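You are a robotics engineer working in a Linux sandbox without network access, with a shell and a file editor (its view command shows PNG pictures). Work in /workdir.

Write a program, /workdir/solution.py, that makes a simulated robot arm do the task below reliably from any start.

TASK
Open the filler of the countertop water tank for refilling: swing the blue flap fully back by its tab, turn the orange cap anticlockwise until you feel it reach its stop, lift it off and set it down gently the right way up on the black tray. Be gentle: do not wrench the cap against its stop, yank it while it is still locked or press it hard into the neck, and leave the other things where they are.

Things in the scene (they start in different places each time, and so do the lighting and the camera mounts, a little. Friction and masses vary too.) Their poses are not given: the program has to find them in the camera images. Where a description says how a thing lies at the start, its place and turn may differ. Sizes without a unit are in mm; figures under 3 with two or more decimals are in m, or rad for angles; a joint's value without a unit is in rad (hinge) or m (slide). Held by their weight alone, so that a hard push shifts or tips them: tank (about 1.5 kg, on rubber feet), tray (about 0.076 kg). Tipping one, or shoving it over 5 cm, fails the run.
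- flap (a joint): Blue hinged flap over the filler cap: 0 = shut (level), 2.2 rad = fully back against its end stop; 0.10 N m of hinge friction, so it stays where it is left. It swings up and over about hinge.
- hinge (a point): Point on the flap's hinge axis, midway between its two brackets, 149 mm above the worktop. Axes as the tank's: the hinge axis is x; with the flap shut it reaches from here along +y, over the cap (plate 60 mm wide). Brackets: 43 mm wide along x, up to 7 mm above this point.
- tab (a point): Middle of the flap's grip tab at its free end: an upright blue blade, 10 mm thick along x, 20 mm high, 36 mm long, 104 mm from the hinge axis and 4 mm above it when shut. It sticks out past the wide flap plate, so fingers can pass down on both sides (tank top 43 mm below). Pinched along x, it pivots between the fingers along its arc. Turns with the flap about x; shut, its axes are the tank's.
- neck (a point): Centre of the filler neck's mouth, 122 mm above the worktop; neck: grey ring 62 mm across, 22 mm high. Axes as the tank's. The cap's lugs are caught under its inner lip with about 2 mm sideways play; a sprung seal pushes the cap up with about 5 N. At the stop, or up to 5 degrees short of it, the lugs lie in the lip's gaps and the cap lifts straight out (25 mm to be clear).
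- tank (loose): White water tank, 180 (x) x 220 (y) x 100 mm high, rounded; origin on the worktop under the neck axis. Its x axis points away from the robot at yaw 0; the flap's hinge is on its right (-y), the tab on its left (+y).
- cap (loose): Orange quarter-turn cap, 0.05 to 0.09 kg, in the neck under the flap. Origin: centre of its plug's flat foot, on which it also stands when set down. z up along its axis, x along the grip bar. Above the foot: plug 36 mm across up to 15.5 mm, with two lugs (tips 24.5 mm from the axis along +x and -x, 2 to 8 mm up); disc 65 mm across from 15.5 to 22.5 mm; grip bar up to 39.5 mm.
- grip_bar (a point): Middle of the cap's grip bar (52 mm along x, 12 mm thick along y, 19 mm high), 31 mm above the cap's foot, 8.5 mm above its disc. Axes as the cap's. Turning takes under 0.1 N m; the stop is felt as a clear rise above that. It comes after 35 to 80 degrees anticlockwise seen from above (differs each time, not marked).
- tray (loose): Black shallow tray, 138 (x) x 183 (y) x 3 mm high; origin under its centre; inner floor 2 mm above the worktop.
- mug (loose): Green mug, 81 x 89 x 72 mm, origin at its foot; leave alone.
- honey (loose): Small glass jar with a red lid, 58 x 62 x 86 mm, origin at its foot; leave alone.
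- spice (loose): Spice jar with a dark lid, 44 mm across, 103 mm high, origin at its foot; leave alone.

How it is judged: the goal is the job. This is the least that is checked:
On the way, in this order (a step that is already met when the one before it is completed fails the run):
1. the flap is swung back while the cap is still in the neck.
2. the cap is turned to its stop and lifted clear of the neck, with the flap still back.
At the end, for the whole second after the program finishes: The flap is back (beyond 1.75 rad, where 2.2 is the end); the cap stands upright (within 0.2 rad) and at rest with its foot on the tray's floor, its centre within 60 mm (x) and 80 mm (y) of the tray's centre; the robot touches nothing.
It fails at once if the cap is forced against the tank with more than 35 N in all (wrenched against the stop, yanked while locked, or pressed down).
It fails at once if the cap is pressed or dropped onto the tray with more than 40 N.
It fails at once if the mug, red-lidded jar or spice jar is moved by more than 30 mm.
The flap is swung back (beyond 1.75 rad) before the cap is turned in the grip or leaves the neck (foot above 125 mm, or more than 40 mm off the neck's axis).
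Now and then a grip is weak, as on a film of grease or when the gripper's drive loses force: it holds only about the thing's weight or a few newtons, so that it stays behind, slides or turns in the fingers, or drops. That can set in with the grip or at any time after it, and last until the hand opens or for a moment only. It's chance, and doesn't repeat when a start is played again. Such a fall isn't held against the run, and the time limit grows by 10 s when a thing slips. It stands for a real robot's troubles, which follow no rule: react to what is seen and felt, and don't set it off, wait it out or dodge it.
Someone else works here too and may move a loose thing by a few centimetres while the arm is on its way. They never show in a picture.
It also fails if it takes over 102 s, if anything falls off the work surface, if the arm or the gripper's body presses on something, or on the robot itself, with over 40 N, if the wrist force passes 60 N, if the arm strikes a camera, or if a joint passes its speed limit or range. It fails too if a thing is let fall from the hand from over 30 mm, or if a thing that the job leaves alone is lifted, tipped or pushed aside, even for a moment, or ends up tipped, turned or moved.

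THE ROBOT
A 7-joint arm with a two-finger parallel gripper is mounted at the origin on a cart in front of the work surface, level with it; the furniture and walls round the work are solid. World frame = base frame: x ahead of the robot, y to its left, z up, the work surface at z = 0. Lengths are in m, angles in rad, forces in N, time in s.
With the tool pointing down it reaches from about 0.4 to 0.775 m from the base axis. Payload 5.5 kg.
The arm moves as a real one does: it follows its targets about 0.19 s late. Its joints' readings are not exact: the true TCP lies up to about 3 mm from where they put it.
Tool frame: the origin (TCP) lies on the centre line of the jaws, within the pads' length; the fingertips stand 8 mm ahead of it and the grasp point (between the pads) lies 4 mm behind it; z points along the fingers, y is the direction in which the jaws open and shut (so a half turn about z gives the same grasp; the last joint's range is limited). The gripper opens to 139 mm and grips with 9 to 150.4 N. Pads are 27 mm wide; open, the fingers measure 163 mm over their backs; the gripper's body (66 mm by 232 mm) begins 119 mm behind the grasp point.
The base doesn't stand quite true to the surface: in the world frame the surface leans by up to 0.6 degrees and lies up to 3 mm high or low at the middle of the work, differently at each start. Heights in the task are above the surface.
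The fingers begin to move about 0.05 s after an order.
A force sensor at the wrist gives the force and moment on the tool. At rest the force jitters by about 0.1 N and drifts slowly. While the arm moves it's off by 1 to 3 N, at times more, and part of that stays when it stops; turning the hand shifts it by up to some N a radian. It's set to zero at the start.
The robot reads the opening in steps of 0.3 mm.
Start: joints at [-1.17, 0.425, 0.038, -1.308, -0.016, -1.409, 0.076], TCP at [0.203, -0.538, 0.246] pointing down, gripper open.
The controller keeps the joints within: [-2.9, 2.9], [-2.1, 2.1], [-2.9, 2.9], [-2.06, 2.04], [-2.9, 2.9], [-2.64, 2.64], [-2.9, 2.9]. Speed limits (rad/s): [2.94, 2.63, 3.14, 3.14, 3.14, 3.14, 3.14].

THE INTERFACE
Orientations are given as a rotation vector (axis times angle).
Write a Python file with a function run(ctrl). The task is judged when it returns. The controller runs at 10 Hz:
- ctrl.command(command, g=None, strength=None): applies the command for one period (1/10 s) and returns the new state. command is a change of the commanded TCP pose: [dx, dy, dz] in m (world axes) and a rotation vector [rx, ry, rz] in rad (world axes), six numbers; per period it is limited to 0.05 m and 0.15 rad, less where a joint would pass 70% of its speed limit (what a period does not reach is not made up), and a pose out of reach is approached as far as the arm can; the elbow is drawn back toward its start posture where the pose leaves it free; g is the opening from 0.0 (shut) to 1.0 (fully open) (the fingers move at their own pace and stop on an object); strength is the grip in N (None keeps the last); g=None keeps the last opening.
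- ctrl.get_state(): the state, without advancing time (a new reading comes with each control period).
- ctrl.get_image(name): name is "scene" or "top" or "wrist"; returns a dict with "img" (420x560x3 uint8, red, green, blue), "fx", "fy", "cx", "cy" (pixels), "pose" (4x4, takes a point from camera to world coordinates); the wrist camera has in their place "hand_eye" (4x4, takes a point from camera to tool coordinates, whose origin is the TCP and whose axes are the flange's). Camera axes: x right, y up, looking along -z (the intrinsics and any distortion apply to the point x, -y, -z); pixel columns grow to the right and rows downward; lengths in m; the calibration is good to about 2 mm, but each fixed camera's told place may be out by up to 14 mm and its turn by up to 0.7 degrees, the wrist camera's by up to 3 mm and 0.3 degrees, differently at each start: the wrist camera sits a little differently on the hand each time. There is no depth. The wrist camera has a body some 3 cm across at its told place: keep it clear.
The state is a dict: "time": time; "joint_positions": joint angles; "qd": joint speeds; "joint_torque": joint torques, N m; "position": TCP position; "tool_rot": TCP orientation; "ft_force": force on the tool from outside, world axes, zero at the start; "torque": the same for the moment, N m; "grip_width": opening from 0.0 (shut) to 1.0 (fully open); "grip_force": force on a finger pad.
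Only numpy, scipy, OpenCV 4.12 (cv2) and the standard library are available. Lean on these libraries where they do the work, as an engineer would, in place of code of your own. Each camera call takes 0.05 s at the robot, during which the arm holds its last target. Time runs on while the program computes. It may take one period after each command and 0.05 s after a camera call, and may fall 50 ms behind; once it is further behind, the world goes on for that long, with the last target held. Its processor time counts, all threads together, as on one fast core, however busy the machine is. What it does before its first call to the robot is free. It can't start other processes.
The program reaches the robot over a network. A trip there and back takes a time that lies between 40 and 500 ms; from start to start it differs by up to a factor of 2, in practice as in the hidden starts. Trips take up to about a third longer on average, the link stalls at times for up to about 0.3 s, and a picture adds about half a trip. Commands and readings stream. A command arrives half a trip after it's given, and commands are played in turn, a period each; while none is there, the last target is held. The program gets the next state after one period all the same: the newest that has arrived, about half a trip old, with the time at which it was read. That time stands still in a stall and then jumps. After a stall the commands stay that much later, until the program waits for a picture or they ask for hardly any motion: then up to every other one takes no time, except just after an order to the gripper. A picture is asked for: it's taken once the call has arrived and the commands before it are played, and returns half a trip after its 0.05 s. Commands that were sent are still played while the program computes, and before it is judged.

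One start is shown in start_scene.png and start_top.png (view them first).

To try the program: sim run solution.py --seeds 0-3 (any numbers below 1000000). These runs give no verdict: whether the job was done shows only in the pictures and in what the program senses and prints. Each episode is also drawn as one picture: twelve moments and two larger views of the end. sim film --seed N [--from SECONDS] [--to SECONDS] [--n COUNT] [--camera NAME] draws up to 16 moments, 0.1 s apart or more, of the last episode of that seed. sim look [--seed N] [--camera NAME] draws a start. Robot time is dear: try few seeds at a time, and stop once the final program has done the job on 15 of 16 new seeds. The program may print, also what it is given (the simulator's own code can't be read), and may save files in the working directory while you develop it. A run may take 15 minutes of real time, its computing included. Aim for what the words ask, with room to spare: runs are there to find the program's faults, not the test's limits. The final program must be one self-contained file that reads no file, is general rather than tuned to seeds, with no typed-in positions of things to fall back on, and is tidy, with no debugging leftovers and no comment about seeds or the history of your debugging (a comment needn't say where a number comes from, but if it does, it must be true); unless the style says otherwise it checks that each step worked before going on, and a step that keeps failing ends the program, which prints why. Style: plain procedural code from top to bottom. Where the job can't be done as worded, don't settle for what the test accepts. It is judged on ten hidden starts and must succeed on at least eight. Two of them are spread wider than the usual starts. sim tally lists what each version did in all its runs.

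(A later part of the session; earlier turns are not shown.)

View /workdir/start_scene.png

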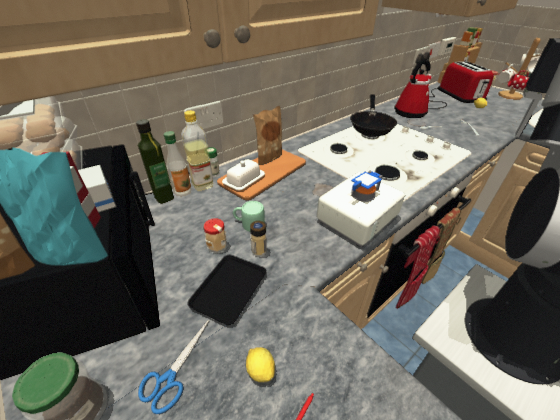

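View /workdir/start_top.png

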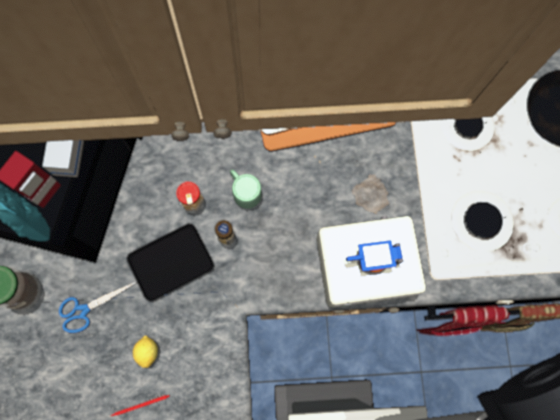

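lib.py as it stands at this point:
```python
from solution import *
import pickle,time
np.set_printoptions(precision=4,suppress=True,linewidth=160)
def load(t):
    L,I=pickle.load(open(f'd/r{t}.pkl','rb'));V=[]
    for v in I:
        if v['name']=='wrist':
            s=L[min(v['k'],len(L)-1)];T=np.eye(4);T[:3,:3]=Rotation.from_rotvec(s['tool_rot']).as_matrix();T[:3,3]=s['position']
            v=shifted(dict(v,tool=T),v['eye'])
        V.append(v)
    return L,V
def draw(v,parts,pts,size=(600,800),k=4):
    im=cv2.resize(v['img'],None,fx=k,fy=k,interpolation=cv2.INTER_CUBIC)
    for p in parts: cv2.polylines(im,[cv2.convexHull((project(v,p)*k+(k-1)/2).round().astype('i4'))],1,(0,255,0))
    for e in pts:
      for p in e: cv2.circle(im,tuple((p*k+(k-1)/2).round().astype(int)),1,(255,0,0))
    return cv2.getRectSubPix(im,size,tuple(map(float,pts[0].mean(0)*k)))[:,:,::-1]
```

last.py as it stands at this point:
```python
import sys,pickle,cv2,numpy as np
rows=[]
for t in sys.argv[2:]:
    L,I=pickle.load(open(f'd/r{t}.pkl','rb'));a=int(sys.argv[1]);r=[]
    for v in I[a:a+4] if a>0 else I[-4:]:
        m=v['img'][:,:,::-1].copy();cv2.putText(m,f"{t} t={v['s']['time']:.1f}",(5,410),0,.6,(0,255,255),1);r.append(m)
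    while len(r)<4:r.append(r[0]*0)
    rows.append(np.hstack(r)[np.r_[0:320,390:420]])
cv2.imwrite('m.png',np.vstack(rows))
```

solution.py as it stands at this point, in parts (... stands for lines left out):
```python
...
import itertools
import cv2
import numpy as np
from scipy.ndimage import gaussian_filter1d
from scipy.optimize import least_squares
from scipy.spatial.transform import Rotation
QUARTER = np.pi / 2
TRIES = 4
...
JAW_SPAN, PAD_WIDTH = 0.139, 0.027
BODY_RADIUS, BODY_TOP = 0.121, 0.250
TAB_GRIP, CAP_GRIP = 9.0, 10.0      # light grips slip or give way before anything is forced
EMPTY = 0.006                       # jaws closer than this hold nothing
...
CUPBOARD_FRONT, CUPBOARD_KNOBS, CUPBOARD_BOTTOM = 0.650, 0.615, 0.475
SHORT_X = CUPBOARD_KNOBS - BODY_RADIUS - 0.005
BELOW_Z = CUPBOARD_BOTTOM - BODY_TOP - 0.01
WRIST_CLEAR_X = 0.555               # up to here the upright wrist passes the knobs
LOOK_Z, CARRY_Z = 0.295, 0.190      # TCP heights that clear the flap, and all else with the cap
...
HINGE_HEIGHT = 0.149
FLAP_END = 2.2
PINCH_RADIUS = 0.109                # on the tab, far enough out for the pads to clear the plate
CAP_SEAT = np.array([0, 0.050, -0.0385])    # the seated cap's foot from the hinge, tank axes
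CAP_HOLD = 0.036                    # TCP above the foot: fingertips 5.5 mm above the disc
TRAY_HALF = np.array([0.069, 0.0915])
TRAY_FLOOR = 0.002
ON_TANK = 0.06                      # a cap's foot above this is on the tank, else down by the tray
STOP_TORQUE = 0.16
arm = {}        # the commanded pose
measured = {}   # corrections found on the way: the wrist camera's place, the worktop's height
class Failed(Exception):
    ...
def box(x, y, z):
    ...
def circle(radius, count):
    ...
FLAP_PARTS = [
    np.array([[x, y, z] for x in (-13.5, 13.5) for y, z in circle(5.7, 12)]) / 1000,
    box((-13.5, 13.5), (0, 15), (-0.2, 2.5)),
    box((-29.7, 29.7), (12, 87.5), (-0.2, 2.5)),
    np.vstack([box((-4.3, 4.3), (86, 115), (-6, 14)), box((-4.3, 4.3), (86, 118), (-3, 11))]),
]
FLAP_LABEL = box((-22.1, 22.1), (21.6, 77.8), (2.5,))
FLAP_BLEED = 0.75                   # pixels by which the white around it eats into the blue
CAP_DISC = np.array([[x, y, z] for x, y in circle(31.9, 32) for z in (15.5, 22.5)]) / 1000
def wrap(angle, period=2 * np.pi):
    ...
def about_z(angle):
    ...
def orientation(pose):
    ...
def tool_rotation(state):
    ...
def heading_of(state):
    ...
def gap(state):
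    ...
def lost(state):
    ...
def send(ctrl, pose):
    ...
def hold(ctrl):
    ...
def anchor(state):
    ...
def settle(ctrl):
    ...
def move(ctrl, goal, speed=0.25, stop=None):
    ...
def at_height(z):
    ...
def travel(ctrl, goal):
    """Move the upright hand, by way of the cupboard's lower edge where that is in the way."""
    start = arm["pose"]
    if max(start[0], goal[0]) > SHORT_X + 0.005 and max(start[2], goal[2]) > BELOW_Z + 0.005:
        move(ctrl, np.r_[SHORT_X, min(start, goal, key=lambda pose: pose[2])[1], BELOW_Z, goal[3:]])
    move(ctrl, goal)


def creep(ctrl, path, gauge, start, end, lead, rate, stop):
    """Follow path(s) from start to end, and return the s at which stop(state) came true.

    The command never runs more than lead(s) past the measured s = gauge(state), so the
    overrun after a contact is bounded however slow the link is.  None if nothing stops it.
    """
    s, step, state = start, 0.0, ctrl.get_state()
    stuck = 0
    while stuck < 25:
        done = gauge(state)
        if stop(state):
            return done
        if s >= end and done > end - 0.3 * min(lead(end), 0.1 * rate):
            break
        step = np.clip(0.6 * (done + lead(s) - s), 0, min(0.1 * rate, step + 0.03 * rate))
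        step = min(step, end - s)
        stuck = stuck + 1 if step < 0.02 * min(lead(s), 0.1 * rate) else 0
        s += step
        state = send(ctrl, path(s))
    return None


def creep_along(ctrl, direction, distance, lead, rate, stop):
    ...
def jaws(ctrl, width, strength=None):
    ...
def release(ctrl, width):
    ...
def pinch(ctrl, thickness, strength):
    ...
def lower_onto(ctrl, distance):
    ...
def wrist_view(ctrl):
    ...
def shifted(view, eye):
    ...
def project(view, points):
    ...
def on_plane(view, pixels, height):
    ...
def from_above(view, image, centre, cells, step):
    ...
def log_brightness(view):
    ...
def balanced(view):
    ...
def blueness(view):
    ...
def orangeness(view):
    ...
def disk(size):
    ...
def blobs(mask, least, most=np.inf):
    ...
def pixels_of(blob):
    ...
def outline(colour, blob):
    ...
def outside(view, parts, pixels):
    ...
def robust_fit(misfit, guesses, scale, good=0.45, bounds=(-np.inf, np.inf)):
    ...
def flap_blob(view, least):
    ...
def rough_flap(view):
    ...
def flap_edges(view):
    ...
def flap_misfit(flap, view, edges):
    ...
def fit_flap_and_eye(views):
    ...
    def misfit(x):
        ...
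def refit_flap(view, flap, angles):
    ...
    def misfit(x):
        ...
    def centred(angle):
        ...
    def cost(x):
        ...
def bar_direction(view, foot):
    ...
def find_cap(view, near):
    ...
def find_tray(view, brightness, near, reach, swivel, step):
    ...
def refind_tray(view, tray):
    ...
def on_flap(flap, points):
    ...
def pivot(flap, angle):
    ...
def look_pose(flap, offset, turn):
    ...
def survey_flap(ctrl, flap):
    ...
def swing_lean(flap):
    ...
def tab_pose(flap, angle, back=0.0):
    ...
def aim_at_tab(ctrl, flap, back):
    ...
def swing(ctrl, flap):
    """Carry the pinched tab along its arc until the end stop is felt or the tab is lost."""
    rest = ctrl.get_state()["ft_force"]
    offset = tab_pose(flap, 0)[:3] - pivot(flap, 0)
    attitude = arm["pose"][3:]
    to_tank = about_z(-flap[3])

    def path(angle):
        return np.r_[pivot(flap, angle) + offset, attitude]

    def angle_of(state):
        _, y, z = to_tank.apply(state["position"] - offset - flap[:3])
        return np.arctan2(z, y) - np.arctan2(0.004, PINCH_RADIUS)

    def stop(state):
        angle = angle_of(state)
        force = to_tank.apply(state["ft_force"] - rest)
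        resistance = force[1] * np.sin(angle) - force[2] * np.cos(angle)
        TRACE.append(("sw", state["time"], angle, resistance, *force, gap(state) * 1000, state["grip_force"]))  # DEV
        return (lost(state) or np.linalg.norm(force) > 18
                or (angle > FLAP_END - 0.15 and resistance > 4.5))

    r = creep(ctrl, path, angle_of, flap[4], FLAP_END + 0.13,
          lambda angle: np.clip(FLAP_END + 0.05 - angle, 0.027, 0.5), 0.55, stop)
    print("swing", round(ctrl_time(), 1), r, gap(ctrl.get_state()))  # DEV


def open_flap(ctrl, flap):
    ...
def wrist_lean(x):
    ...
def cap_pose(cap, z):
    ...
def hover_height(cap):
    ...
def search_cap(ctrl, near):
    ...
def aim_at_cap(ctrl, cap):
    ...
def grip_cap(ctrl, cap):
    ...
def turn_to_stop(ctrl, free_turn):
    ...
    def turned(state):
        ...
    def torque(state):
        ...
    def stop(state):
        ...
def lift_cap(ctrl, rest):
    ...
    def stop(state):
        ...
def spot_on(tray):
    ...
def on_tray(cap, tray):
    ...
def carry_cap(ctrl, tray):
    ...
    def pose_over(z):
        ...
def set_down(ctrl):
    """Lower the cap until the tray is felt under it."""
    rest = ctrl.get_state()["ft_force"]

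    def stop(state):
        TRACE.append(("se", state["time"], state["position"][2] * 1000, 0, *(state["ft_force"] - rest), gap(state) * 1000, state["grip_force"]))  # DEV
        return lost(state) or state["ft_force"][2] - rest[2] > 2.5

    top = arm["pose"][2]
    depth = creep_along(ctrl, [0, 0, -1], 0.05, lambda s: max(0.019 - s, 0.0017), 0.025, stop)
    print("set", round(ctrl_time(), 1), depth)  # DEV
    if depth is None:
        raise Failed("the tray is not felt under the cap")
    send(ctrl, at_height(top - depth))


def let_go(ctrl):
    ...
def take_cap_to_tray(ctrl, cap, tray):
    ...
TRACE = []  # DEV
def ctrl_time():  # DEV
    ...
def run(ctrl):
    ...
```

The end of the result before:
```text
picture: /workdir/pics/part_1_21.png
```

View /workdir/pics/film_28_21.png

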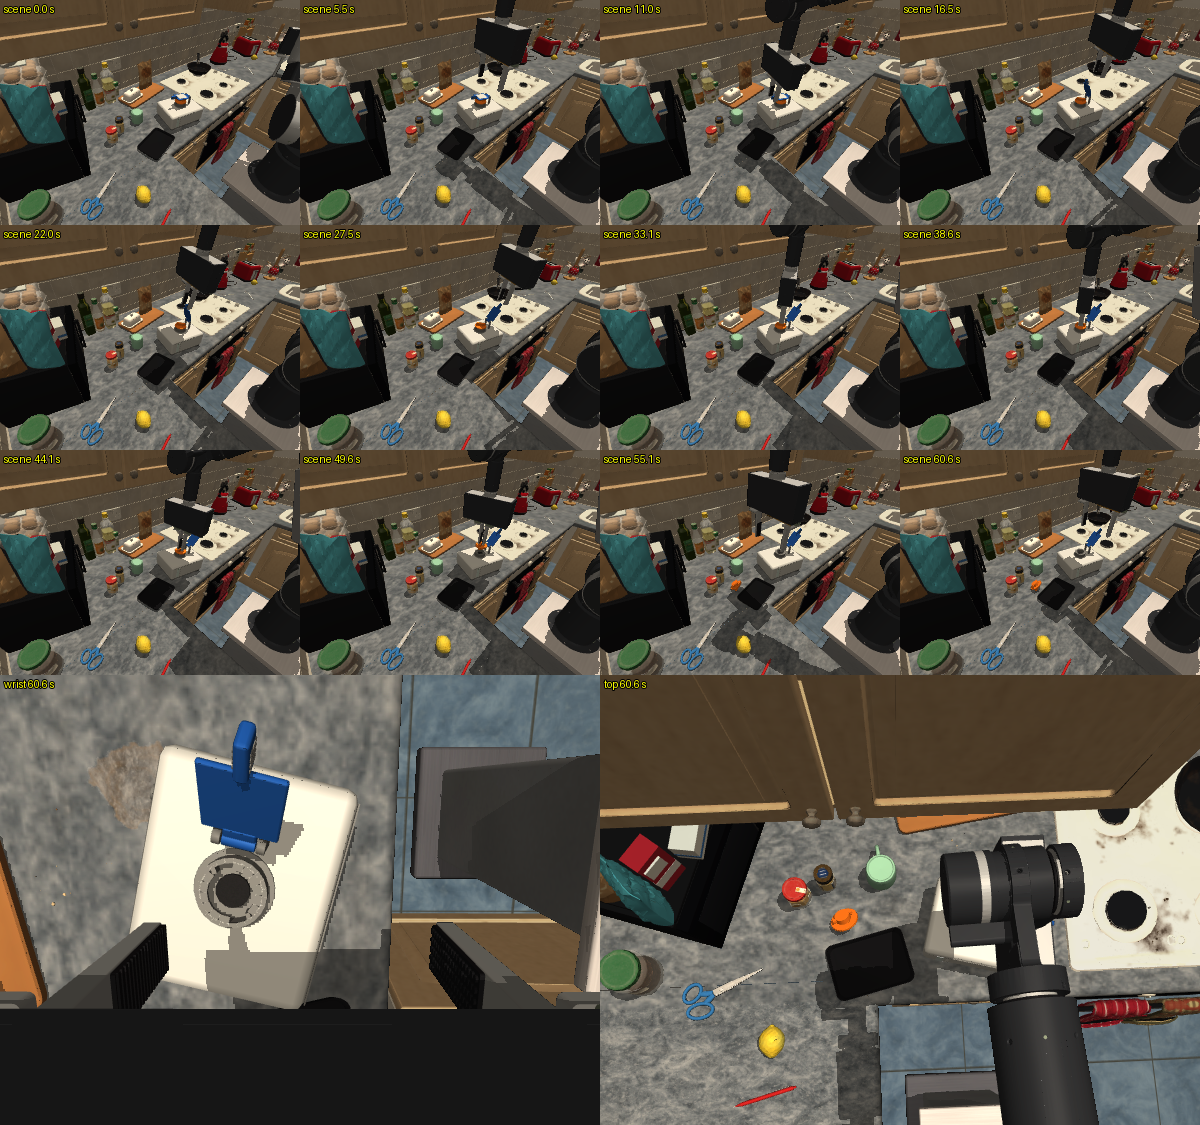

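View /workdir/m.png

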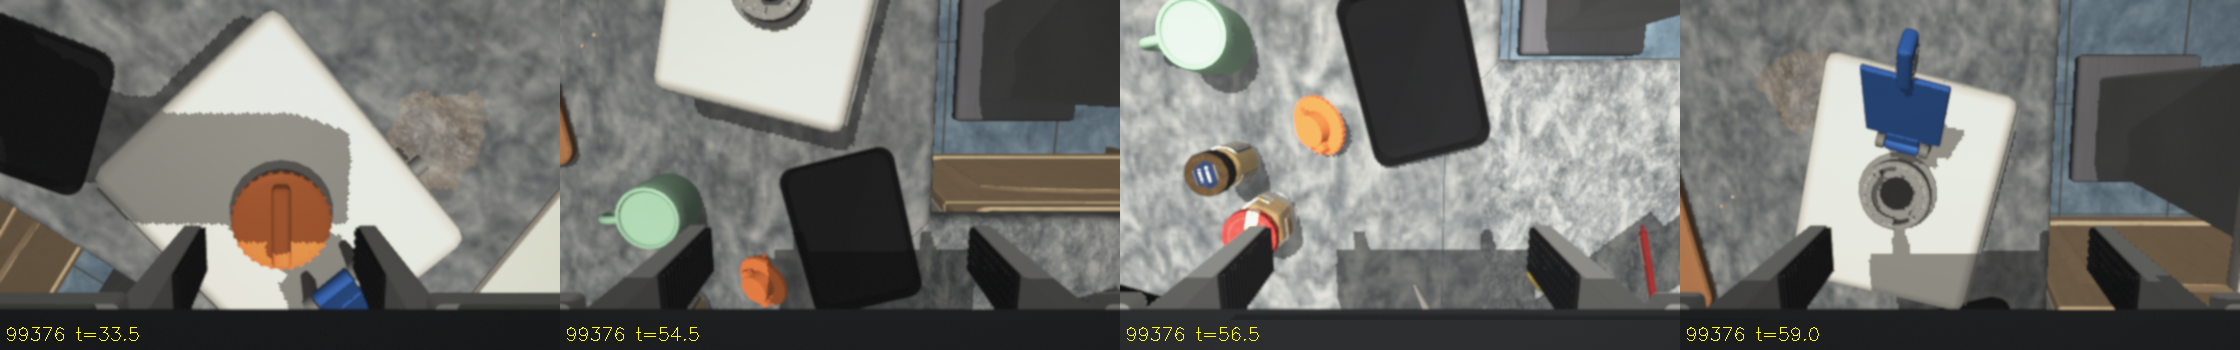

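```bash
cd /workdir; echo "[],[]" > drop.txt
cat dev.py > dev2.py; cat >> dev2.py <<'E'
_spot=G['spot_on'];_set=G['set_down'];N=[0]
def spot(t): return _spot(t)+([-0.095,0,0] if N[0]==0 else 0)
def sd(c): _set(c); N[0]+=1
G['spot_on']=spot;G['set_down']=sd
E
cat dev.py > dev3.py; cat >> dev3.py <<'E'
_wv=G['wrist_view'];N=[0]
def wv(c):
    if N[0]==0 and abs(G['arm']['pose'][2]-.19)<1e-4 and c.get_state()['grip_width']<.1:
        N[0]=1;print('INJECT over tray');G['jaws'](c,.016);G['hold'](c);G['hold'](c);G['jaws'](c,0)
    return _wv(c)
G['wrist_view']=wv
E
sim run dev2.py --seeds 1 | grep -v hover; sim run dev3.py --seeds 22 | grep -v hover
```

```text
seed 1: ran (66.08 s, 0.05 s of it while the program computed)
  peaks (forces smoothed over 0.04 s; joint_speed as a share of its limit): {'wrist_N': 18.39, 'joint_speed': 0.43}
  printed:
    tray [0.5658 0.3664 0.002  0.1571] 0.78
    survey 5.6 [ 0.5481 -0.1037  0.1511  0.2712  0.1914] [0.001  0.0024] 0.25
    pinch 10.8 11.6 8.9 [3.4 1.1 1. ]
    swing 16.6 2.31517728000839 0.01240176640230714
    after 19.3 [ 0.5477 -0.1038  0.1511  0.2792  2.2139] 0.62
    seat [ 0.5339 -0.0557  0.1126]
    cap 19.3 [ 0.5336 -0.0572  0.1151] 76 0.42 35.2
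    cap 21.5 [ 0.5341 -0.0572  0.1134] 76 0.61 9.9
    pinch 25.0 11.9 10.0 [ 0.3 -0.   0. ]
    turn 31.4 62.3 True
    lift 34.8 None
    tray [0.5778 0.3544 0.0041 0.1571] 0.59
    tray [0.5808 0.3514 0.0041 0.1571] 0.24
    set 42.5 0.024345282545472434
    cap 44.8 [0.4534 0.3508 0.0031] 90 0.51 34.0
    pinch 48.9 11.9 9.9 [-0.2 -0.1  0.3]
    lift 51.6 None
    tray [0.5748 0.3514 0.0041 0.1571] 0.39
    tray [0.5748 0.3514 0.0041 0.2094] 0.36
    set 61.1 0.03587308456171608
    cap 63.4 [0.5367 0.3468 0.0031] 88 0.51 63.9
    cap 64.7 [0.5365 0.3467 0.0031] 88 0.52 52.3
    tray [0.5748 0.3514 0.0041 0.2094] 0.36
    Done: the flap is back and the cap stands on the tray.
    log 55540
seed 1 drawn, picture: /workdir/pics/film_30_1.png
1 run
seed 22: ran (47.44 s)
  peaks (forces smoothed over 0.04 s; joint_speed as a share of its limit): {'wrist_N': 17.31, 'joint_speed': 0.41}
  printed:
    tray [ 0.531   0.4489  0.002  -0.1571] 0.83
    survey 6.0 [ 0.5475 -0.1165  0.1493  0.0957  0.1013] [ 0.0002 -0.0004] 0.22
    pinch 12.3 11.3 9.0 [2.8 0.2 0.8]
    swing 18.5 2.2792478177088835 0.011574981975486663
    after 21.5 [ 0.5468 -0.1158  0.1493  0.0976  2.2039] 0.6
    seat [ 0.5419 -0.066   0.1108]
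    cap 21.5 [ 0.5415 -0.0669  0.1087] 84 0.39 49.1
    cap 23.9 [ 0.5422 -0.068   0.1099] 84 0.58 46.7
    pinch 27.4 11.9 10.0 [ 0.2 -0.1  0.6]
    turn 32.0 43.6 True
    lift 36.1 None
    INJECT over tray
    tray [ 0.531   0.4519  0.0023 -0.1571] 0.29
    cap 42.4 [ 0.6144  0.4246 -0.0483] 75 1.97 20.1
    cap 43.9 [ 0.6139  0.4216 -0.0507] 74 1.94 10.7
    cap 43.9 [ 0.2695  0.5086 -0.09  ] 126 1.36 2.0
    Gave up: the cap is not to be seen standing upright
    log 11610
seed 22 drawn, picture: /workdir/pics/film_31_22.png
1 run
```

```bash
cd /workdir; cat > t16.py <<'E'
from lib import *
import glob
for fn in sorted(glob.glob('d/r*.pkl')):
    L,V=load(fn[3:-4]);w=[(round(s['time'],1),round(s['grip_force'],1)) for i,s in enumerate(L[3:-3],3) if all(.009<gap(q)<.015 for q in L[i-3:i+3]) and s['grip_force']<7]
    if w: print(fn,w[0],w[-1],len(w))
L,V=load(55540)
for s in L:
    if 54.5<s['time']<63 and round(s['time']*10)%4==0: print(round(s['time'],1),s['cmd'],s['ft_force'].round(1),round(gap(s)*1e3,1))
E
python3 t16.py; python3 last.py -4 55540
```

View /workdir/m.png

```text
d/r83567.pkl (33.0, 4.2) (44.8, 4.1) 110
d/r95809.pkl (28.9, 5.1) (37.8, 3.0) 72
54.8 [ 0.5452  0.3467  0.1246 -1.5708  0.    ] [-0.4 -0.3  0.4] 11.9
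55.2 [ 0.5452  0.3467  0.0701 -1.5708  0.    ] [-1.  -0.7 -1. ] 11.9
55.6 [ 0.5452  0.3467  0.0701 -1.5708  0.    ] [-0.2  0.1 -0.2] 11.9
56.0 [ 0.5452  0.3467  0.0701 -1.5708  0.    ] [-0.4 -0.2 -0.3] 11.9
56.5 [ 0.5452  0.3467  0.0631 -1.5708  0.    ] [-0.2 -0.5 -0.1] 11.9
56.8 [ 0.5452  0.3467  0.0574 -1.5708  0.    ] [-0.2 -0.2 -0. ] 11.9
56.9 [ 0.5452  0.3467  0.0561 -1.5708  0.    ] [-0.7 -0.  -0.3] 11.9
57.2 [ 0.5452  0.3467  0.0531 -1.5708  0.    ] [-0.5 -0.  -0.7] 11.9
57.5 [ 0.5452  0.3467  0.0517 -1.5708  0.    ] [-0.4 -0.  -0.3] 11.9
57.6 [ 0.5452  0.3467  0.0511 -1.5708  0.    ] [-0.3 -0.1 -0.3] 11.9
58.0 [ 0.5452  0.3467  0.0491 -1.5708  0.    ] [-0.5 -0.1 -0.2] 11.9
58.4 [ 0.5452  0.3467  0.0475 -1.5708  0.    ] [-0.4  0.  -0.4] 11.9
58.5 [ 0.5452  0.3467  0.047  -1.5708  0.    ] [-0.6 -0.2 -0.2] 11.9
58.8 [ 0.5452  0.3467  0.0455 -1.5708  0.    ] [-0.3 -0.2 -0.4] 11.9
58.8 [ 0.5452  0.3467  0.0449 -1.5708  0.    ] [-0.1 -0.2 -0.6] 11.9
59.1 [ 0.5452  0.3467  0.0434 -1.5708  0.    ] [-0.3 -0.2 -0.4] 11.9
59.2 [ 0.5452  0.3467  0.0429 -1.5708  0.    ] [-0.4 -0.1 -0.3] 11.9
59.6 [ 0.5452  0.3467  0.0408 -1.5708  0.    ] [-0.1 -0.1 -0.3] 11.9
60.0 [ 0.5452  0.3467  0.0389 -1.5708  0.    ] [-0.8 -0.5  1.1] 11.9
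60.4 [ 0.5452  0.3467  0.0374 -1.5708  0.    ] [-0.5 -0.3  1.1] 11.9
60.5 [ 0.5452  0.3467  0.0368 -1.5708  0.    ] [-1.1 -0.8  1.2] 11.9
60.9 [ 0.5452  0.3467  0.0348 -1.5708  0.    ] [-0.9 -0.5  1.1] 11.9
61.1 [ 0.5452  0.3467  0.0333 -1.5708  0.    ] [-2.  -0.3 11.6] 11.9
61.2 [ 0.5452  0.3467  0.0343 -1.5708  0.    ] [-4.  -0.4 13.8] 12.1
61.5 [ 0.5452  0.3467  0.0343 -1.5708  0.    ] [ 2.1 -0.3  9. ] 34.2
61.6 [ 0.5452  0.3467  0.0396 -1.5708  0.    ] [ 1.6 -0.4  8. ] 35.8
62.0 [ 0.5452  0.3467  0.0923 -1.5708  0.    ] [-0.8 -0.6 -2.3] 36.1
62.0 [ 0.5452  0.3467  0.111  -1.5708  0.    ] [-0.1 -0.2 -0.2] 36.1
62.4 [ 0.5452  0.3467  0.13   -1.5708  0.    ] [-0.3 -0.2  0.9] 44.1
62.8 [ 0.5452  0.3467  0.13   -1.5708  0.    ] [-0.3 -0.4  0.2] 79.9
62.8 [ 0.5452  0.3467  0.13   -1.5708  0.    ] [-0.2 -0.4  0.1] 79.9
```

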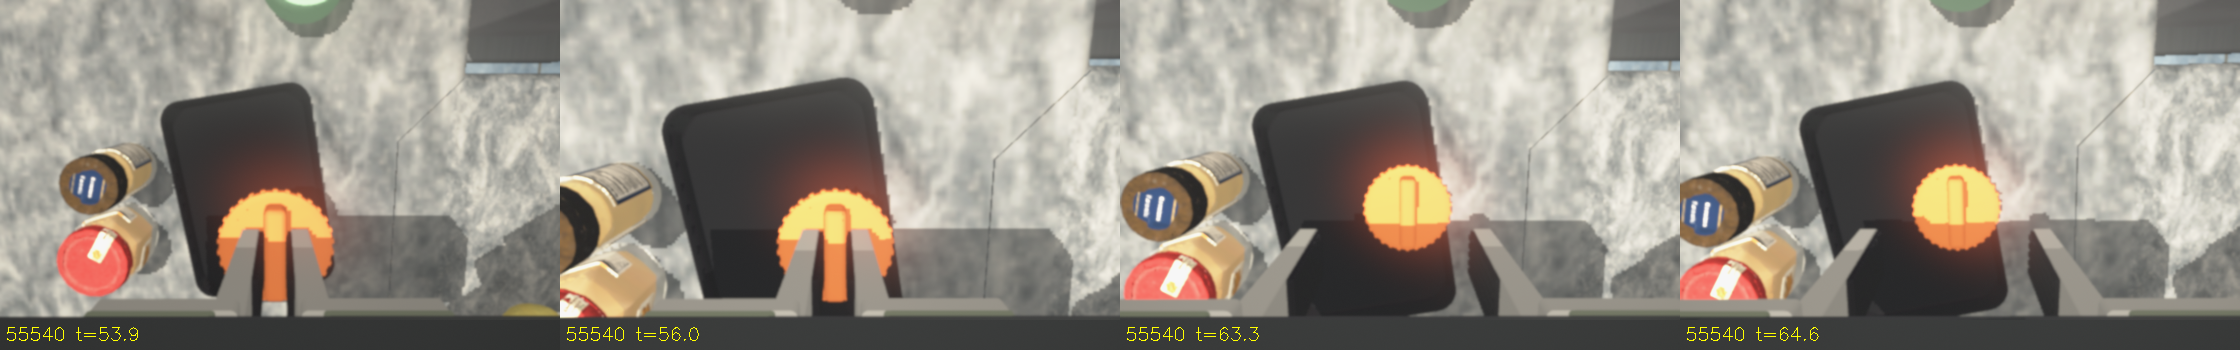

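```bash
cd /workdir; python3 - <<'E'
s=open('solution.py').read()
def rep(a,b):
    global s
    assert s.count(a)>=1,a
    s=s.replace(a,b)
rep('''    send(ctrl, at_height(top - depth))
''','''    move(ctrl, at_height(top - depth + 0.0008))
    settle(ctrl)
''')
rep('"""Lower the cap until the tray is felt under it."""','"""Lower the cap until the tray is felt under it, then take the pressure off."""')
rep('''    r = creep(ctrl, path''','''    creep(ctrl, path''')
rep('print("swing", round(ctrl_time(), 1), r,','print("swing", round(ctrl_time(), 1),')
open('solution_dev.py','w').write(s)
s=''.join(l for l in s.splitlines(True) if not l.rstrip().endswith('# DEV'))
open('solution.py','w').write(s)
E
sed -i "s#/workdir/solution.py#/workdir/solution_dev.py#" dev.py; python3 -m pyflakes solution.py 2>/dev/null; cat solution.py
```

```text
"""Open the water tank's filler: swing the flap back, unlock the cap, set it on the tray.

A hand pose is (x, y, z, heading, lean): the tool points down, its x axis (the camera's
side) has the given heading, and its top then leans back toward the robot.
A flap is (hinge x, y, z, tank yaw, opening angle).
A cap is (foot x, y, z, bar heading).  A tray is (floor x, y, z, yaw).
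"""
import itertools

import cv2
import numpy as np
from scipy.ndimage import gaussian_filter1d
from scipy.optimize import least_squares
from scipy.spatial.transform import Rotation

QUARTER = np.pi / 2
TRIES = 4

# The hand.
JAW_SPAN, PAD_WIDTH = 0.139, 0.027
BODY_RADIUS, BODY_TOP = 0.121, 0.250
TAB_GRIP, CAP_GRIP = 9.0, 10.0      # light grips slip or give way before anything is forced
EMPTY = 0.006                       # jaws closer than this hold nothing

# The wall cupboard overhangs the work: the hand stays either short of it or below it.
CUPBOARD_FRONT, CUPBOARD_KNOBS, CUPBOARD_BOTTOM = 0.650, 0.615, 0.475
SHORT_X = CUPBOARD_KNOBS - BODY_RADIUS - 0.005
BELOW_Z = CUPBOARD_BOTTOM - BODY_TOP - 0.01
WRIST_CLEAR_X = 0.555               # up to here the upright wrist passes the knobs
LOOK_Z, CARRY_Z = 0.295, 0.190      # TCP heights that clear the flap, and all else with the cap

# The things.
HINGE_HEIGHT = 0.149
FLAP_END = 2.2
PINCH_RADIUS = 0.109                # on the tab, far enough out for the pads to clear the plate
CAP_SEAT = np.array([0, 0.050, -0.0385])    # the seated cap's foot from the hinge, tank axes
CAP_HOLD = 0.036                    # TCP above the foot: fingertips 5.5 mm above the disc
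TRAY_HALF = np.array([0.069, 0.0915])
TRAY_FLOOR = 0.002
ON_TANK = 0.06                      # a cap's foot above this is on the tank, else down by the tray
STOP_TORQUE = 0.16

arm = {}        # the commanded pose
measured = {}   # corrections found on the way: the wrist camera's place, the worktop's height


class Failed(Exception):
    """A step that could not be done."""


def box(x, y, z):
    return np.array(list(itertools.product(x, y, z))) / 1000


def circle(radius, count):
    angles = np.linspace(0, 2 * np.pi, count, endpoint=False)
    return radius * np.c_[np.cos(angles), np.sin(angles)]


# Convex parts whose outlines are fitted to the pictures (given in mm).
FLAP_PARTS = [
    np.array([[x, y, z] for x in (-13.5, 13.5) for y, z in circle(5.7, 12)]) / 1000,
    box((-13.5, 13.5), (0, 15), (-0.2, 2.5)),
    box((-29.7, 29.7), (12, 87.5), (-0.2, 2.5)),
    np.vstack([box((-4.3, 4.3), (86, 115), (-6, 14)), box((-4.3, 4.3), (86, 118), (-3, 11))]),
]
FLAP_LABEL = box((-22.1, 22.1), (21.6, 77.8), (2.5,))
FLAP_BLEED = 0.75                   # pixels by which the white around it eats into the blue
CAP_DISC = np.array([[x, y, z] for x, y in circle(31.9, 32) for z in (15.5, 22.5)]) / 1000


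# ------------------------------------------------------------------ motion

def wrap(angle, period=2 * np.pi):
    return (angle + period / 2) % period - period / 2


def about_z(angle):
    return Rotation.from_euler("Z", angle)


def orientation(pose):
    return Rotation.from_euler("YZX", [-pose[4], pose[3], np.pi])


def tool_rotation(state):
    return Rotation.from_rotvec(state["tool_rot"])


def heading_of(state):
    x, y, _ = tool_rotation(state).apply([1, 0, 0])
    return np.arctan2(y, x)


def gap(state):
    return state["grip_width"] * JAW_SPAN


def lost(state):
    return gap(state) < EMPTY


def send(ctrl, pose):
    """Command a hand pose for one period."""
    pose = np.array(pose, float)
    rot = orientation(pose)
    change = np.r_[pose[:3] - arm["position"], (rot * arm["rot"].inv()).as_rotvec()]
    arm.update(pose=pose, position=pose[:3], rot=rot)
    return ctrl.command(change)


def hold(ctrl):
    return ctrl.command(np.zeros(6))


def anchor(state):
    """Take a reading of the arm, at rest and touching nothing, as its commanded pose."""
    arm.update(position=state["position"].copy(), rot=tool_rotation(state))


def settle(ctrl):
    """Wait until the readings show the hand standing at its commanded pose."""
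    last = ctrl.get_state()
    for _ in range(20):
        state = hold(ctrl)
        there = (np.linalg.norm(state["position"] - arm["position"]) < 0.0015
                 and (tool_rotation(state) * arm["rot"].inv()).magnitude() < 0.008)
        still = np.linalg.norm(state["position"] - last["position"]) < 0.0002
        if there and still and state["time"] > last["time"]:
            break
        last = state
    return state


def move(ctrl, goal, speed=0.25, stop=None):
    """Move smoothly in a straight line; False if stop(state) ends the move early."""
    start, way = arm["pose"], np.array(goal) - arm["pose"]
    distance = np.linalg.norm(way[:3])
    seconds = max(distance / speed, np.abs(way[3:]).max() / 0.9, 2.2 * np.sqrt(distance), 0.2)
    for t in np.linspace(0, 1, int(np.ceil(10 * seconds)) + 1)[1:]:
        state = send(ctrl, start + way * t * t * (3 - 2 * t))
        if stop and stop(state):
            return False
    return True


def at_height(z):
    return np.r_[arm["pose"][:2], z, arm["pose"][3:]]


def travel(ctrl, goal):
    """Move the upright hand, by way of the cupboard's lower edge where that is in the way."""
    start = arm["pose"]
    if max(start[0], goal[0]) > SHORT_X + 0.005 and max(start[2], goal[2]) > BELOW_Z + 0.005:
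        move(ctrl, np.r_[SHORT_X, min(start, goal, key=lambda pose: pose[2])[1], BELOW_Z, goal[3:]])
    move(ctrl, goal)


def creep(ctrl, path, gauge, start, end, lead, rate, stop):
    """Follow path(s) from start to end, and return the s at which stop(state) came true.

    The command never runs more than lead(s) past the measured s = gauge(state), so the
    overrun after a contact is bounded however slow the link is.  None if nothing stops it.
    """
    s, step, state = start, 0.0, ctrl.get_state()
    stuck = 0
    while stuck < 25:
        done = gauge(state)
        if stop(state):
            return done
        if s >= end and done > end - 0.3 * min(lead(end), 0.1 * rate):
            break
        step = np.clip(0.6 * (done + lead(s) - s), 0, min(0.1 * rate, step + 0.03 * rate))
        step = min(step, end - s)
        stuck = stuck + 1 if step < 0.02 * min(lead(s), 0.1 * rate) else 0
        s += step
        state = send(ctrl, path(s))
    return None


def creep_along(ctrl, direction, distance, lead, rate, stop):
    """Creep in a straight line from the present pose."""
    pose, origin = arm["pose"], arm["position"]
    return creep(ctrl, lambda s: pose + np.r_[s * np.array(direction), 0, 0],
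                 lambda state: (state["position"] - origin) @ direction, 0, distance, lead, rate, stop)


def jaws(ctrl, width, strength=None):
    ctrl.command(np.zeros(6), g=width / JAW_SPAN, strength=strength)


def release(ctrl, width):
    jaws(ctrl, width)
    for _ in range(30):
        if gap(hold(ctrl)) > width - 0.008:
            return
    raise Failed("the fingers do not open")


def pinch(ctrl, thickness, strength):
    """Shut the jaws, afresh if the grip feels weak; True if they hold something that thick."""
    before = gap(ctrl.get_state())
    for attempt in range(2):
        if attempt:
            release(ctrl, before)
        jaws(ctrl, 0.0, strength)
        widths = {}
        for _ in range(30):
            state = hold(ctrl)
            widths[state["time"]] = gap(state)
            latest = list(widths.values())[-3:]
            if len(latest) == 3 and np.ptp(latest) < 0.0005 and latest[-1] < before - 0.009:
                break
        if lost(state) or state["grip_force"] > 0.7 * strength:
            break
    return -0.002 < gap(state) - thickness < 0.008


def lower_onto(ctrl, distance):
    """Lower the open fingers along the tool's axis; False if they meet something on the way.

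    A touch in the last few millimetres means that they are merely too deep: they back off.
    """
    rest, start = ctrl.get_state()["ft_force"], arm["pose"]
    down = arm["rot"].apply([0, 0, 1])
    depth = creep_along(ctrl, down, distance, lambda s: max(0.6 * (distance - s), 0.002), 0.05,
                        lambda state: (rest - state["ft_force"]) @ down > 3.5)
    if depth is not None:
        send(ctrl, start + np.r_[(depth - 0.004) * down, 0, 0])
        settle(ctrl)
    return depth is None or depth > distance - 0.005


# ------------------------------------------------------------------ vision

def wrist_view(ctrl):
    """A wrist picture with its pose, taken once the hand has come to rest."""
    for _ in range(6):
        hold(ctrl)
    view = dict(ctrl.get_image("wrist"))
    state = settle(ctrl)
    anchor(state)
    view["tool"] = np.eye(4)
    view["tool"][:3, :3] = tool_rotation(state).as_matrix()
    view["tool"][:3, 3] = state["position"]
    return shifted(view, measured["eye"])


def shifted(view, eye):
    """The wrist view with its camera moved by eye along the tool's x and y."""
    pose = view["tool"] @ view["hand_eye"]
    pose[:3, 3] += view["tool"][:3, :2] @ eye
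    return dict(view, pose=pose)


def project(view, points):
    local = (points - view["pose"][:3, 3]) @ view["pose"][:3, :3]
    return np.c_[view["cx"] - view["fx"] * local[:, 0] / local[:, 2],
                 view["cy"] + view["fy"] * local[:, 1] / local[:, 2]]


def on_plane(view, pixels, height):
    columns, rows = np.atleast_2d(pixels).T
    rays = np.c_[(columns - view["cx"]) / view["fx"], (view["cy"] - rows) / view["fy"],
                 -np.ones(len(rows))] @ view["pose"][:3, :3].T
    origin = view["pose"][:3, 3]
    return origin + rays * (height - origin[2]) / rays[:, 2:]


def from_above(view, image, centre, cells, step):
    """A plan of the level plane round centre (rows along x, columns along y); NaN if unseen."""
    ticks = step * np.arange(-cells, cells + 1)
    grid = np.stack(np.meshgrid(ticks, ticks, 0, indexing="ij"), -1).reshape(-1, 3) + centre
    pixels = project(view, grid).astype(np.float32).reshape(len(ticks), -1, 2)
    return cv2.remap(image, pixels, None, cv2.INTER_LINEAR, borderValue=np.nan)


def log_brightness(view):
    return np.log(cv2.cvtColor(view["img"], cv2.COLOR_RGB2GRAY).astype(np.float32) + 8)


def balanced(view):
    """Red, green and blue, scaled so that the picture's whitest part is neutral."""
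    image = view["img"].astype(np.float32)
    sample = image[::4, ::4].reshape(-1, 3)
    white = sample[sample.min(1) >= np.percentile(sample.min(1), 93)].mean(0)
    return cv2.split(image * np.float32(white.mean() / white))


def blueness(view):
    """How blue each pixel is, and the mask of the blue ones."""
    red, green, blue = balanced(view)
    excess = blue - red
    mask = (excess > 0.16 * (blue + red)) & (excess > 14) & (blue > 1.13 * green)
    return excess, mask


def orangeness(view):
    """The same for orange, which turns yellow when overexposed."""
    red, green, blue = balanced(view)
    excess = red - blue
    hue = (green - blue) / np.maximum(excess, 1)
    orange = (excess > 0.24 * (red + blue)) & (green - blue > 13) & (hue > 0.24) & (hue < 0.7)
    overexposed = (view["img"][:, :, 0] > 235) & (excess > 50) & (hue > 0.24)
    return excess, orange | overexposed


def disk(size):
    return cv2.getStructuringElement(cv2.MORPH_ELLIPSE, (size, size))


def blobs(mask, least, most=np.inf):
    mask = cv2.morphologyEx(mask.astype(np.uint8), cv2.MORPH_CLOSE, disk(5))
    count, labels, stats, _ = cv2.connectedComponentsWithStats(mask)
    return [(labels == k).astype(np.uint8) for k in range(1, count)
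            if least <= stats[k, cv2.CC_STAT_AREA] <= most]


def pixels_of(blob):
    return cv2.findNonZero(blob)[:, 0].astype(float)


def outline(colour, blob):
    """Sub-pixel points round a blob and its larger holes, at half the local step in colour."""
    x, y, w, h = cv2.boundingRect(cv2.dilate(blob, disk(11)))
    fine = cv2.resize(colour[y:y + h, x:x + w], None, fx=3, fy=3)
    rough = cv2.resize(blob[y:y + h, x:x + w], None, fx=3, fy=3, interpolation=cv2.INTER_NEAREST)
    window = np.ones((13, 13), np.uint8)
    half = (cv2.dilate(fine, window) + cv2.erode(fine, window)) / 2
    mask = ((fine > half) & cv2.dilate(rough, disk(11))) | cv2.erode(rough, disk(11))
    found = cv2.findContours(mask, cv2.RETR_LIST, cv2.CHAIN_APPROX_NONE)[0]
    largest = max(map(cv2.contourArea, found))
    points = np.vstack([c[::8, 0] for c in found if cv2.contourArea(c) >= 0.05 * largest])
    return (points - 1) / 3 + (x, y)


def outside(view, parts, pixels):
    """How far each pixel lies outside the picture of a set of convex parts."""
    distances = []
    for part in parts:
        corners = project(view, part)
        hull = corners[cv2.convexHull(corners.astype(np.float32), returnPoints=False)[:, 0]]
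        sides = np.roll(hull, -1, 0) - hull
        normals = np.c_[sides[:, 1], -sides[:, 0]] / (np.hypot(*sides.T)[:, None] + 1e-9)
        distances.append((pixels @ normals.T - (hull * normals).sum(1)).max(1))
    return np.min(distances, 0)


def robust_fit(misfit, guesses, scale, good=0.45, bounds=(-np.inf, np.inf)):
    """Fit from each guess in turn until one is good; the best parameters and their mean misfit."""
    fits = []
    for x in guesses:
        for loss, width in (("soft_l1", 3.0), ("cauchy", 0.7)):
            fit = least_squares(misfit, x, bounds=bounds, loss=loss, f_scale=width, x_scale=scale,
                                max_nfev=25, ftol=1e-3)
            x = fit.x
        fits.append((x, np.minimum(np.abs(fit.fun), 3).mean()))
        if fits[-1][1] < good:
            break
    return min(fits, key=lambda fit: fit[1])


def flap_blob(view, least):
    """The blue patch with the most white round it."""
    found = blobs(blueness(view)[1], least)
    if not found:
        raise Failed("the flap is not to be seen")
    light = cv2.cvtColor(view["img"], cv2.COLOR_RGB2GRAY)
    return max(found, key=lambda blob: np.percentile(light[cv2.dilate(blob, disk(9)) > blob], 75))


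def rough_flap(view):
    """The nearly shut flap, from its blue patch's middle and long axis."""
    points = on_plane(view, pixels_of(flap_blob(view, 200)), HINGE_HEIGHT + 0.01)[:, :2]
    along = np.linalg.eigh(np.cov(points.T))[1][:, 1]
    along *= np.sign(along[1])
    return np.r_[points.mean(0) - 0.052 * along, HINGE_HEIGHT, np.arctan2(-along[0], along[1]), 0.1]


def flap_edges(view):
    return outline(blueness(view)[0], flap_blob(view, 600))


def flap_misfit(flap, view, edges):
    """How far each edge pixel lies outside the flap's blue; its top face has a white label."""
    axes = Rotation.from_euler("ZX", flap[3:5]).as_matrix().T
    misfit = outside(view, [part @ axes + flap[:3] for part in FLAP_PARTS], edges)
    if (view["pose"][:3, 3] - flap[:3]) @ axes[2] > 0.02:
        misfit = np.maximum(misfit, -outside(view, [FLAP_LABEL @ axes + flap[:3]], edges))
    return misfit + FLAP_BLEED


def fit_flap_and_eye(views):
    """Two views a quarter turn apart fix both the flap and the camera's place on the hand."""
< truncated lines 395-447 >
...r, or None."""
    colour, mask = orangeness(view)
    area = np.pi * (0.0325 * view["fx"] / (view["pose"][2, 3] - near[2])) ** 2
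    found = blobs(mask, 0.3 * area, 2.5 * area)
    guesses = [np.r_[on_plane(view, pixels_of(b).mean(0), near[2] + 0.02)[0, :2], near[2]] for b in found]
    for guess, blob in sorted(zip(guesses, found), key=lambda pair: np.linalg.norm(pair[0] - near)):
        edge = outline(colour, blob)
        foot, error = robust_fit(lambda x: outside(view, [CAP_DISC + x], edge), [guess], [1, 1, 1])
        if -0.02 < foot[2] < 0.04:      # glare spoils the size down here, but the level is known
            foot = on_plane(view, project(view, foot[None] + [0, 0, 0.02]), measured["worktop"] + 0.021)[0]
            foot[2] -= 0.02
        heading, plainness = bar_direction(view, foot)
        if error < 1.0 and plainness > 4 and -0.02 < foot[2] < 0.14:
            return np.r_[foot, heading]
    return None


def find_tray(view, brightness, near, reach, swivel, step):
    """The tray within reach and swivel (degrees) of near, by its dark outline, or None."""
    cells, slack = int(0.125 / step), int(reach / step)
    plan = from_above(view, brightness, near[:3], cells + slack, step)
    slopes = np.nan_to_num(np.gradient(cv2.GaussianBlur(plan, (3, 3), 0)))
    slopes = (slopes / np.maximum(np.hypot(*slopes), 0.4)).astype(np.float32)
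    x, y = step * np.mgrid[-cells:cells + 1, -cells:cells + 1]
    best_score, best = 0.15, None
    for yaw in near[3] + np.radians(np.arange(-swivel, swivel + 1, 3)):
        beyond = np.maximum(np.abs(x * np.cos(yaw) + y * np.sin(yaw)) - TRAY_HALF[0],
                            np.abs(y * np.cos(yaw) - x * np.sin(yaw)) - TRAY_HALF[1])
        model = np.array(np.gradient(np.clip(beyond / step, -0.7, 0.7)), np.float32)
        scores = sum(cv2.matchTemplate(a, b, cv2.TM_CCORR) for a, b in zip(slopes, model))
        scores /= np.hypot(*model).sum()
        if scores.max() > best_score:
            cell = np.array(np.unravel_index(scores.argmax(), scores.shape))
            best_score, best = scores.max(), np.r_[near[:2] + step * (cell - slack), near[2], yaw]
    return best


def refind_tray(view, tray):
    """The tray in the part of a wrist view that the hand and the cap leave free."""
    brightness = log_brightness(view)
    brightness[290:] = np.nan
    brightness[175:, 200:350] = np.nan
    found = find_tray(view, brightness, tray, 0.09, 24, 0.003)
    if found is None:
        raise Failed("the wrist camera does not see the tray")
    return found


# ------------------------------------------------------------------ the flap

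def on_flap(flap, points):
    return Rotation.from_euler("ZX", flap[3:5]).apply(points) + flap[:3]


def pivot(flap, angle):
    """The point of the tab that is pinched, with the flap at that angle."""
    return on_flap(np.r_[flap[:4], angle], [0, PINCH_RADIUS, 0.004])


def look_pose(flap, offset, turn):
    """A pose above the flap at any angle; offset from the hinge and turn are in tank axes."""
    x, y, _ = flap[:3] + about_z(flap[3]).apply([*offset, 0])
    return np.array([min(x, SHORT_X), y, LOOK_Z, flap[3] + turn, 0])


def survey_flap(ctrl, flap):
    """Measure the flap from close by, and with it the wrist camera's place."""
    for _ in range(TRIES):
        move(ctrl, look_pose(flap, (-0.04, 0.055), 0), 0.3)
        first = wrist_view(ctrl)
        move(ctrl, look_pose(rough_flap(first), (0, 0.09), -QUARTER))
        second = wrist_view(ctrl)
        flap, eye, error = fit_flap_and_eye([first, second])
        if error < 0.65 and np.linalg.norm(eye) < 0.007:
            measured.update(eye=eye, worktop=flap[2] - HINGE_HEIGHT)
            return flap
        flap = rough_flap(second)
    raise Failed("the two views of the flap do not agree")


def swing_lean(flap):
    """The lean toward the robot that keeps the gripper's body off the cupboard on the arc."""
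    arc = np.array([pivot(flap, angle) for angle in np.linspace(0.6, FLAP_END, 9)])
    slopes = (arc[:, 0] + BODY_RADIUS - CUPBOARD_FRONT) / (CUPBOARD_BOTTOM - arc[:, 2])
    return np.clip(np.arctan(slopes.max()), 0, 0.38)


def tab_pose(flap, angle, back=0.0):
    """The hand at the tab, or drawn back from it along the tool's axis."""
    pose = np.r_[0, 0, 0, flap[3] - QUARTER, swing_lean(flap)]
    pose[:3] = pivot(flap, angle) - orientation(pose).apply([0, 0, 0.002 + back])
    return pose


def aim_at_tab(ctrl, flap, back):
    """Hover over the tab until a fresh picture shows it where it was expected."""
    jaws(ctrl, 0.06)
    for _ in range(TRIES):
        move(ctrl, tab_pose(flap, flap[4], back))
        seen, error = refit_flap(wrist_view(ctrl), flap, [flap[4]])
        shift = np.linalg.norm(pivot(seen, seen[4]) - pivot(flap, flap[4]))
        if error > 1.5:
            return None
        flap = seen
        if shift < 0.005:
            jaws(ctrl, 0.04)
            move(ctrl, tab_pose(flap, flap[4], back))
            return flap
    return None


def swing(ctrl, flap):
    """Carry the pinched tab along its arc until the end stop is felt or the tab is lost."""
    rest = ctrl.get_state()["ft_force"]
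    offset = tab_pose(flap, 0)[:3] - pivot(flap, 0)
    attitude = arm["pose"][3:]
    to_tank = about_z(-flap[3])

    def path(angle):
        return np.r_[pivot(flap, angle) + offset, attitude]

    def angle_of(state):
        _, y, z = to_tank.apply(state["position"] - offset - flap[:3])
        return np.arctan2(z, y) - np.arctan2(0.004, PINCH_RADIUS)

    def stop(state):
        angle = angle_of(state)
        force = to_tank.apply(state["ft_force"] - rest)
        resistance = force[1] * np.sin(angle) - force[2] * np.cos(angle)
        return (lost(state) or np.linalg.norm(force) > 18
                or (angle > FLAP_END - 0.15 and resistance > 4.5))

    creep(ctrl, path, angle_of, flap[4], FLAP_END + 0.13,
          lambda angle: np.clip(FLAP_END + 0.05 - angle, 0.027, 0.5), 0.55, stop)


def open_flap(ctrl, flap):
    """Swing the flap back until a picture shows it there; returns it and that picture."""
    back = 0.04
    for _ in range(TRIES + 1):
        aimed = aim_at_tab(ctrl, flap, back)
        if aimed is not None:
            flap = aimed
            if lower_onto(ctrl, back) and pinch(ctrl, 0.010, TAB_GRIP):
                swing(ctrl, flap)
            release(ctrl, 0.04)
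        rise = max(LOOK_Z - arm["pose"][2], 0)
        move(ctrl, arm["pose"] - np.r_[arm["rot"].apply([0, 0, rise]), 0, 0])
        jaws(ctrl, 0.11)
        move(ctrl, look_pose(flap, (0, 0.03), -QUARTER))
        view = wrist_view(ctrl)
        seen, error = refit_flap(view, flap, np.linspace(0, FLAP_END, 23))
        if error < 1.5:
            flap = seen
            if flap[4] > FLAP_END - 0.1:
                return flap, view
    raise Failed("the flap could not be swung back")


# ------------------------------------------------------------------ the cap

def wrist_lean(x):
    """The slight lean that keeps the wrist off the cupboard when the hand is far out."""
    return np.clip((x - WRIST_CLEAR_X) / 0.35, 0, 0.14)


def cap_pose(cap, z):
    """The hand over the cap, jaws across its bar, with room in the wrist to turn it."""
    outward = np.arctan2(cap[1], cap[0])
    heading = arm["pose"][3] + wrap(cap[3] - arm["pose"][3], np.pi)
    if not -2.45 < heading - outward < 1.0:
        heading = outward - 0.75 + wrap(cap[3] - outward + 0.75, np.pi)
    lean = wrist_lean(cap[0]) if cap[2] < ON_TANK else 0
    return np.array([cap[0] - lean * (z - cap[2] - CAP_HOLD), cap[1], z, heading, lean])


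def hover_height(cap):
    return max(cap[2] + CAP_HOLD + 0.04, 0.13)


def search_cap(ctrl, near):
    """Look for the cap from high up: over near, then to either side of it."""
    move(ctrl, at_height(max(arm["pose"][2], CARRY_Z)))
    jaws(ctrl, JAW_SPAN)
    for aside in (-0.04, 0.14, -0.22):
        travel(ctrl, np.array([min(near[0], SHORT_X), min(near[1] + aside, 0.45), LOOK_Z, -QUARTER, 0]))
        cap = find_cap(wrist_view(ctrl), np.r_[near[:2], 0.05])
        if cap is not None:
            return cap
    raise Failed("the cap is not to be seen standing upright")


def aim_at_cap(ctrl, cap):
    """Hover over the cap until a fresh picture shows it where it was expected; returns both."""
    for _ in range(TRIES):
        if cap[0] > CUPBOARD_FRONT - 0.01:
            raise Failed("the cap lies too far under the cupboard")
        jaws(ctrl, 0.08)
        travel(ctrl, cap_pose(cap, hover_height(cap)))
        view = wrist_view(ctrl)
        seen = find_cap(view, cap[:3])
        if seen is None:
            cap = search_cap(ctrl, cap)
            continue
        steady = np.linalg.norm(seen[:2] - cap[:2]) < 0.006 and abs(wrap(seen[3] - cap[3], np.pi)) < 0.15
        cap = seen
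        if steady:
            return cap, view
    raise Failed("the pictures of the cap do not agree")


def grip_cap(ctrl, cap):
    jaws(ctrl, 0.034)
    move(ctrl, cap_pose(cap, cap[2] + CAP_HOLD + 0.035))
    return lower_onto(ctrl, 0.035) and pinch(ctrl, 0.012, CAP_GRIP)


def turn_to_stop(ctrl, free_turn):
    """Turn the held cap anticlockwise to its stop, which does not come within free_turn.

    False if the grip gives way or the cap binds first.
    """
    move(ctrl, at_height(arm["pose"][2] - 0.001))   # take the seal's push off the lugs
    for _ in range(4):
        hold(ctrl)
    rest = settle(ctrl)
    pose = arm["pose"].copy()

    def turned(state):
        return wrap(heading_of(state) - pose[3])

    def torque(state):
        return rest["torque"][2] - state["torque"][2]

    def stop(state):
        force = state["ft_force"] - rest["ft_force"]
        return (torque(state) > STOP_TORQUE or abs(gap(state) - gap(rest)) > 0.003
                or np.linalg.norm(force) > 15)

    angle = creep(ctrl, lambda s: pose + [0, 0, 0, s, 0], turned, 0, np.radians(95),
                  lambda s: np.clip(free_turn - s, 0.07, 0.25), 0.35, stop)
    if angle is None:
        return True     # it spins freely, so it is not locked
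    state = ctrl.get_state()
    felt = torque(state) > STOP_TORQUE
    wind_up = (gap(state) - gap(rest)) / PAD_WIDTH
    move(ctrl, pose + [0, 0, 0, angle - wind_up - 0.025, 0])
    settle(ctrl)
    return felt


def lift_cap(ctrl, rest):
    """Lift the held cap, cautiously at first; False if it is caught or stays behind.

    rest is the force read with the hand free.
    """
    def stop(state):
        return lost(state) or rest[2] - state["ft_force"][2] > 7

    caught = creep_along(ctrl, [0, 0, 1], 0.028, lambda s: 0.002 + 0.6 * max(s - 0.004, 0), 0.04, stop)
    return caught is None


def spot_on(tray):
    """Where the cap goes: the tray's middle, or nearer the robot if that is near the cupboard."""
    inward = np.clip(tray[0] - WRIST_CLEAR_X + 0.02, 0, 0.03)
    return tray[:3] + about_z(tray[3]).apply([-inward, 0, 0])


def on_tray(cap, tray):
    offset = about_z(-tray[3]).apply(cap[:3] - tray[:3])
    return np.all(np.abs(offset[:2]) < TRAY_HALF - 0.026)


def carry_cap(ctrl, tray):
    """Bring the cap to just above the tray, unless it is lost; returns the tray as last seen."""
    def pose_over(z):
        x, y, _ = spot_on(tray)
        return np.array([x, y, z, -QUARTER, wrist_lean(x)])

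    if not (move(ctrl, at_height(CARRY_Z), stop=lost) and move(ctrl, pose_over(CARRY_Z), stop=lost)):
        return tray
    tray = refind_tray(wrist_view(ctrl), tray)
    low = tray[2] + CAP_HOLD + 0.03
    if lost(ctrl.get_state()) or not move(ctrl, pose_over(CARRY_Z - 0.03), stop=lost):
        return tray
    for _ in range(TRIES):
        if not move(ctrl, pose_over(low), stop=lost):
            return tray
        tray = refind_tray(wrist_view(ctrl), tray)
        if np.linalg.norm(spot_on(tray)[:2] - arm["pose"][:2]) < 0.012:
            return tray
    raise Failed("the tray does not stay in place")


def set_down(ctrl):
    """Lower the cap until the tray is felt under it, then take the pressure off."""
    rest = ctrl.get_state()["ft_force"]

    def stop(state):
        return lost(state) or state["ft_force"][2] - rest[2] > 2.5

    top = arm["pose"][2]
    depth = creep_along(ctrl, [0, 0, -1], 0.05, lambda s: max(0.019 - s, 0.0017), 0.025, stop)
    if depth is None:
        raise Failed("the tray is not felt under the cap")
    move(ctrl, at_height(top - depth + 0.0008))
    settle(ctrl)


def let_go(ctrl):
    """Open the fingers and draw them up clear of the cap."""
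    release(ctrl, 0.036)
    move(ctrl, at_height(min(max(arm["pose"][2] + 0.04, 0.13), BELOW_Z)))


def take_cap_to_tray(ctrl, cap, tray):
    """Grip, unlock, lift, carry and set down, until a picture shows the cap on the tray."""
    seat, first_bar = None, cap[3]
    for _ in range(TRIES + 3):
        cap, view = aim_at_cap(ctrl, cap)
        if cap[2] < ON_TANK and np.linalg.norm(cap[:2] - tray[:2]) < 0.11:
            tray = refind_tray(view, tray)
            if on_tray(cap, tray):
                return

        if seat is None:
            seat = cap[:3].copy()
        in_neck = np.linalg.norm(cap[:3] - seat) < 0.009
        already_turned = (cap[3] - first_bar + 0.2) % np.pi - 0.2
        rest = ctrl.get_state()["ft_force"]
        free = (grip_cap(ctrl, cap)
                and (not in_neck or turn_to_stop(ctrl, np.radians(32) - already_turned))
                and lift_cap(ctrl, rest))
        if not free:
            if cap[2] > ON_TANK and not lost(ctrl.get_state()):
                seat = None     # still caught, wherever the tank now stands
            cap[3] = arm["pose"][3]
            let_go(ctrl)
            continue

        tray = carry_cap(ctrl, tray)
        if arm["pose"][2] > 0.1:
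            cap = search_cap(ctrl, ctrl.get_state()["position"])
            continue
        set_down(ctrl)
        cap = np.r_[arm["pose"][:2], tray[2], arm["pose"][3]]
        let_go(ctrl)
    raise Failed("the cap could not be brought to the tray")


# ------------------------------------------------------------------ the job

def run(ctrl):
    state = ctrl.get_state()
    anchor(state)
    arm.update(pose=np.r_[state["position"], heading_of(state), 0])
    measured.update(eye=np.zeros(2), worktop=0.0)
    try:
        top = ctrl.get_image("top")
        middle = on_plane(top, [top["cx"], top["cy"]], TRAY_FLOOR)[0]
        tray = find_tray(top, log_brightness(top), np.r_[middle, 0], 0.42, 60, 0.005)
        if tray is None:
            raise Failed("the tray is not to be seen")
        flap = survey_flap(ctrl, rough_flap(top))
        tray[2] += measured["worktop"]

        flap, view = open_flap(ctrl, flap)

        seat = flap[:3] + about_z(flap[3]).apply(CAP_SEAT)
        cap = find_cap(view, seat)
        if cap is None:
            cap = search_cap(ctrl, seat)
        take_cap_to_tray(ctrl, cap, tray)
        print("Done: the flap is back and the cap stands on the tray.")
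    except Failed as reason:
        print("Gave up:", reason)
```

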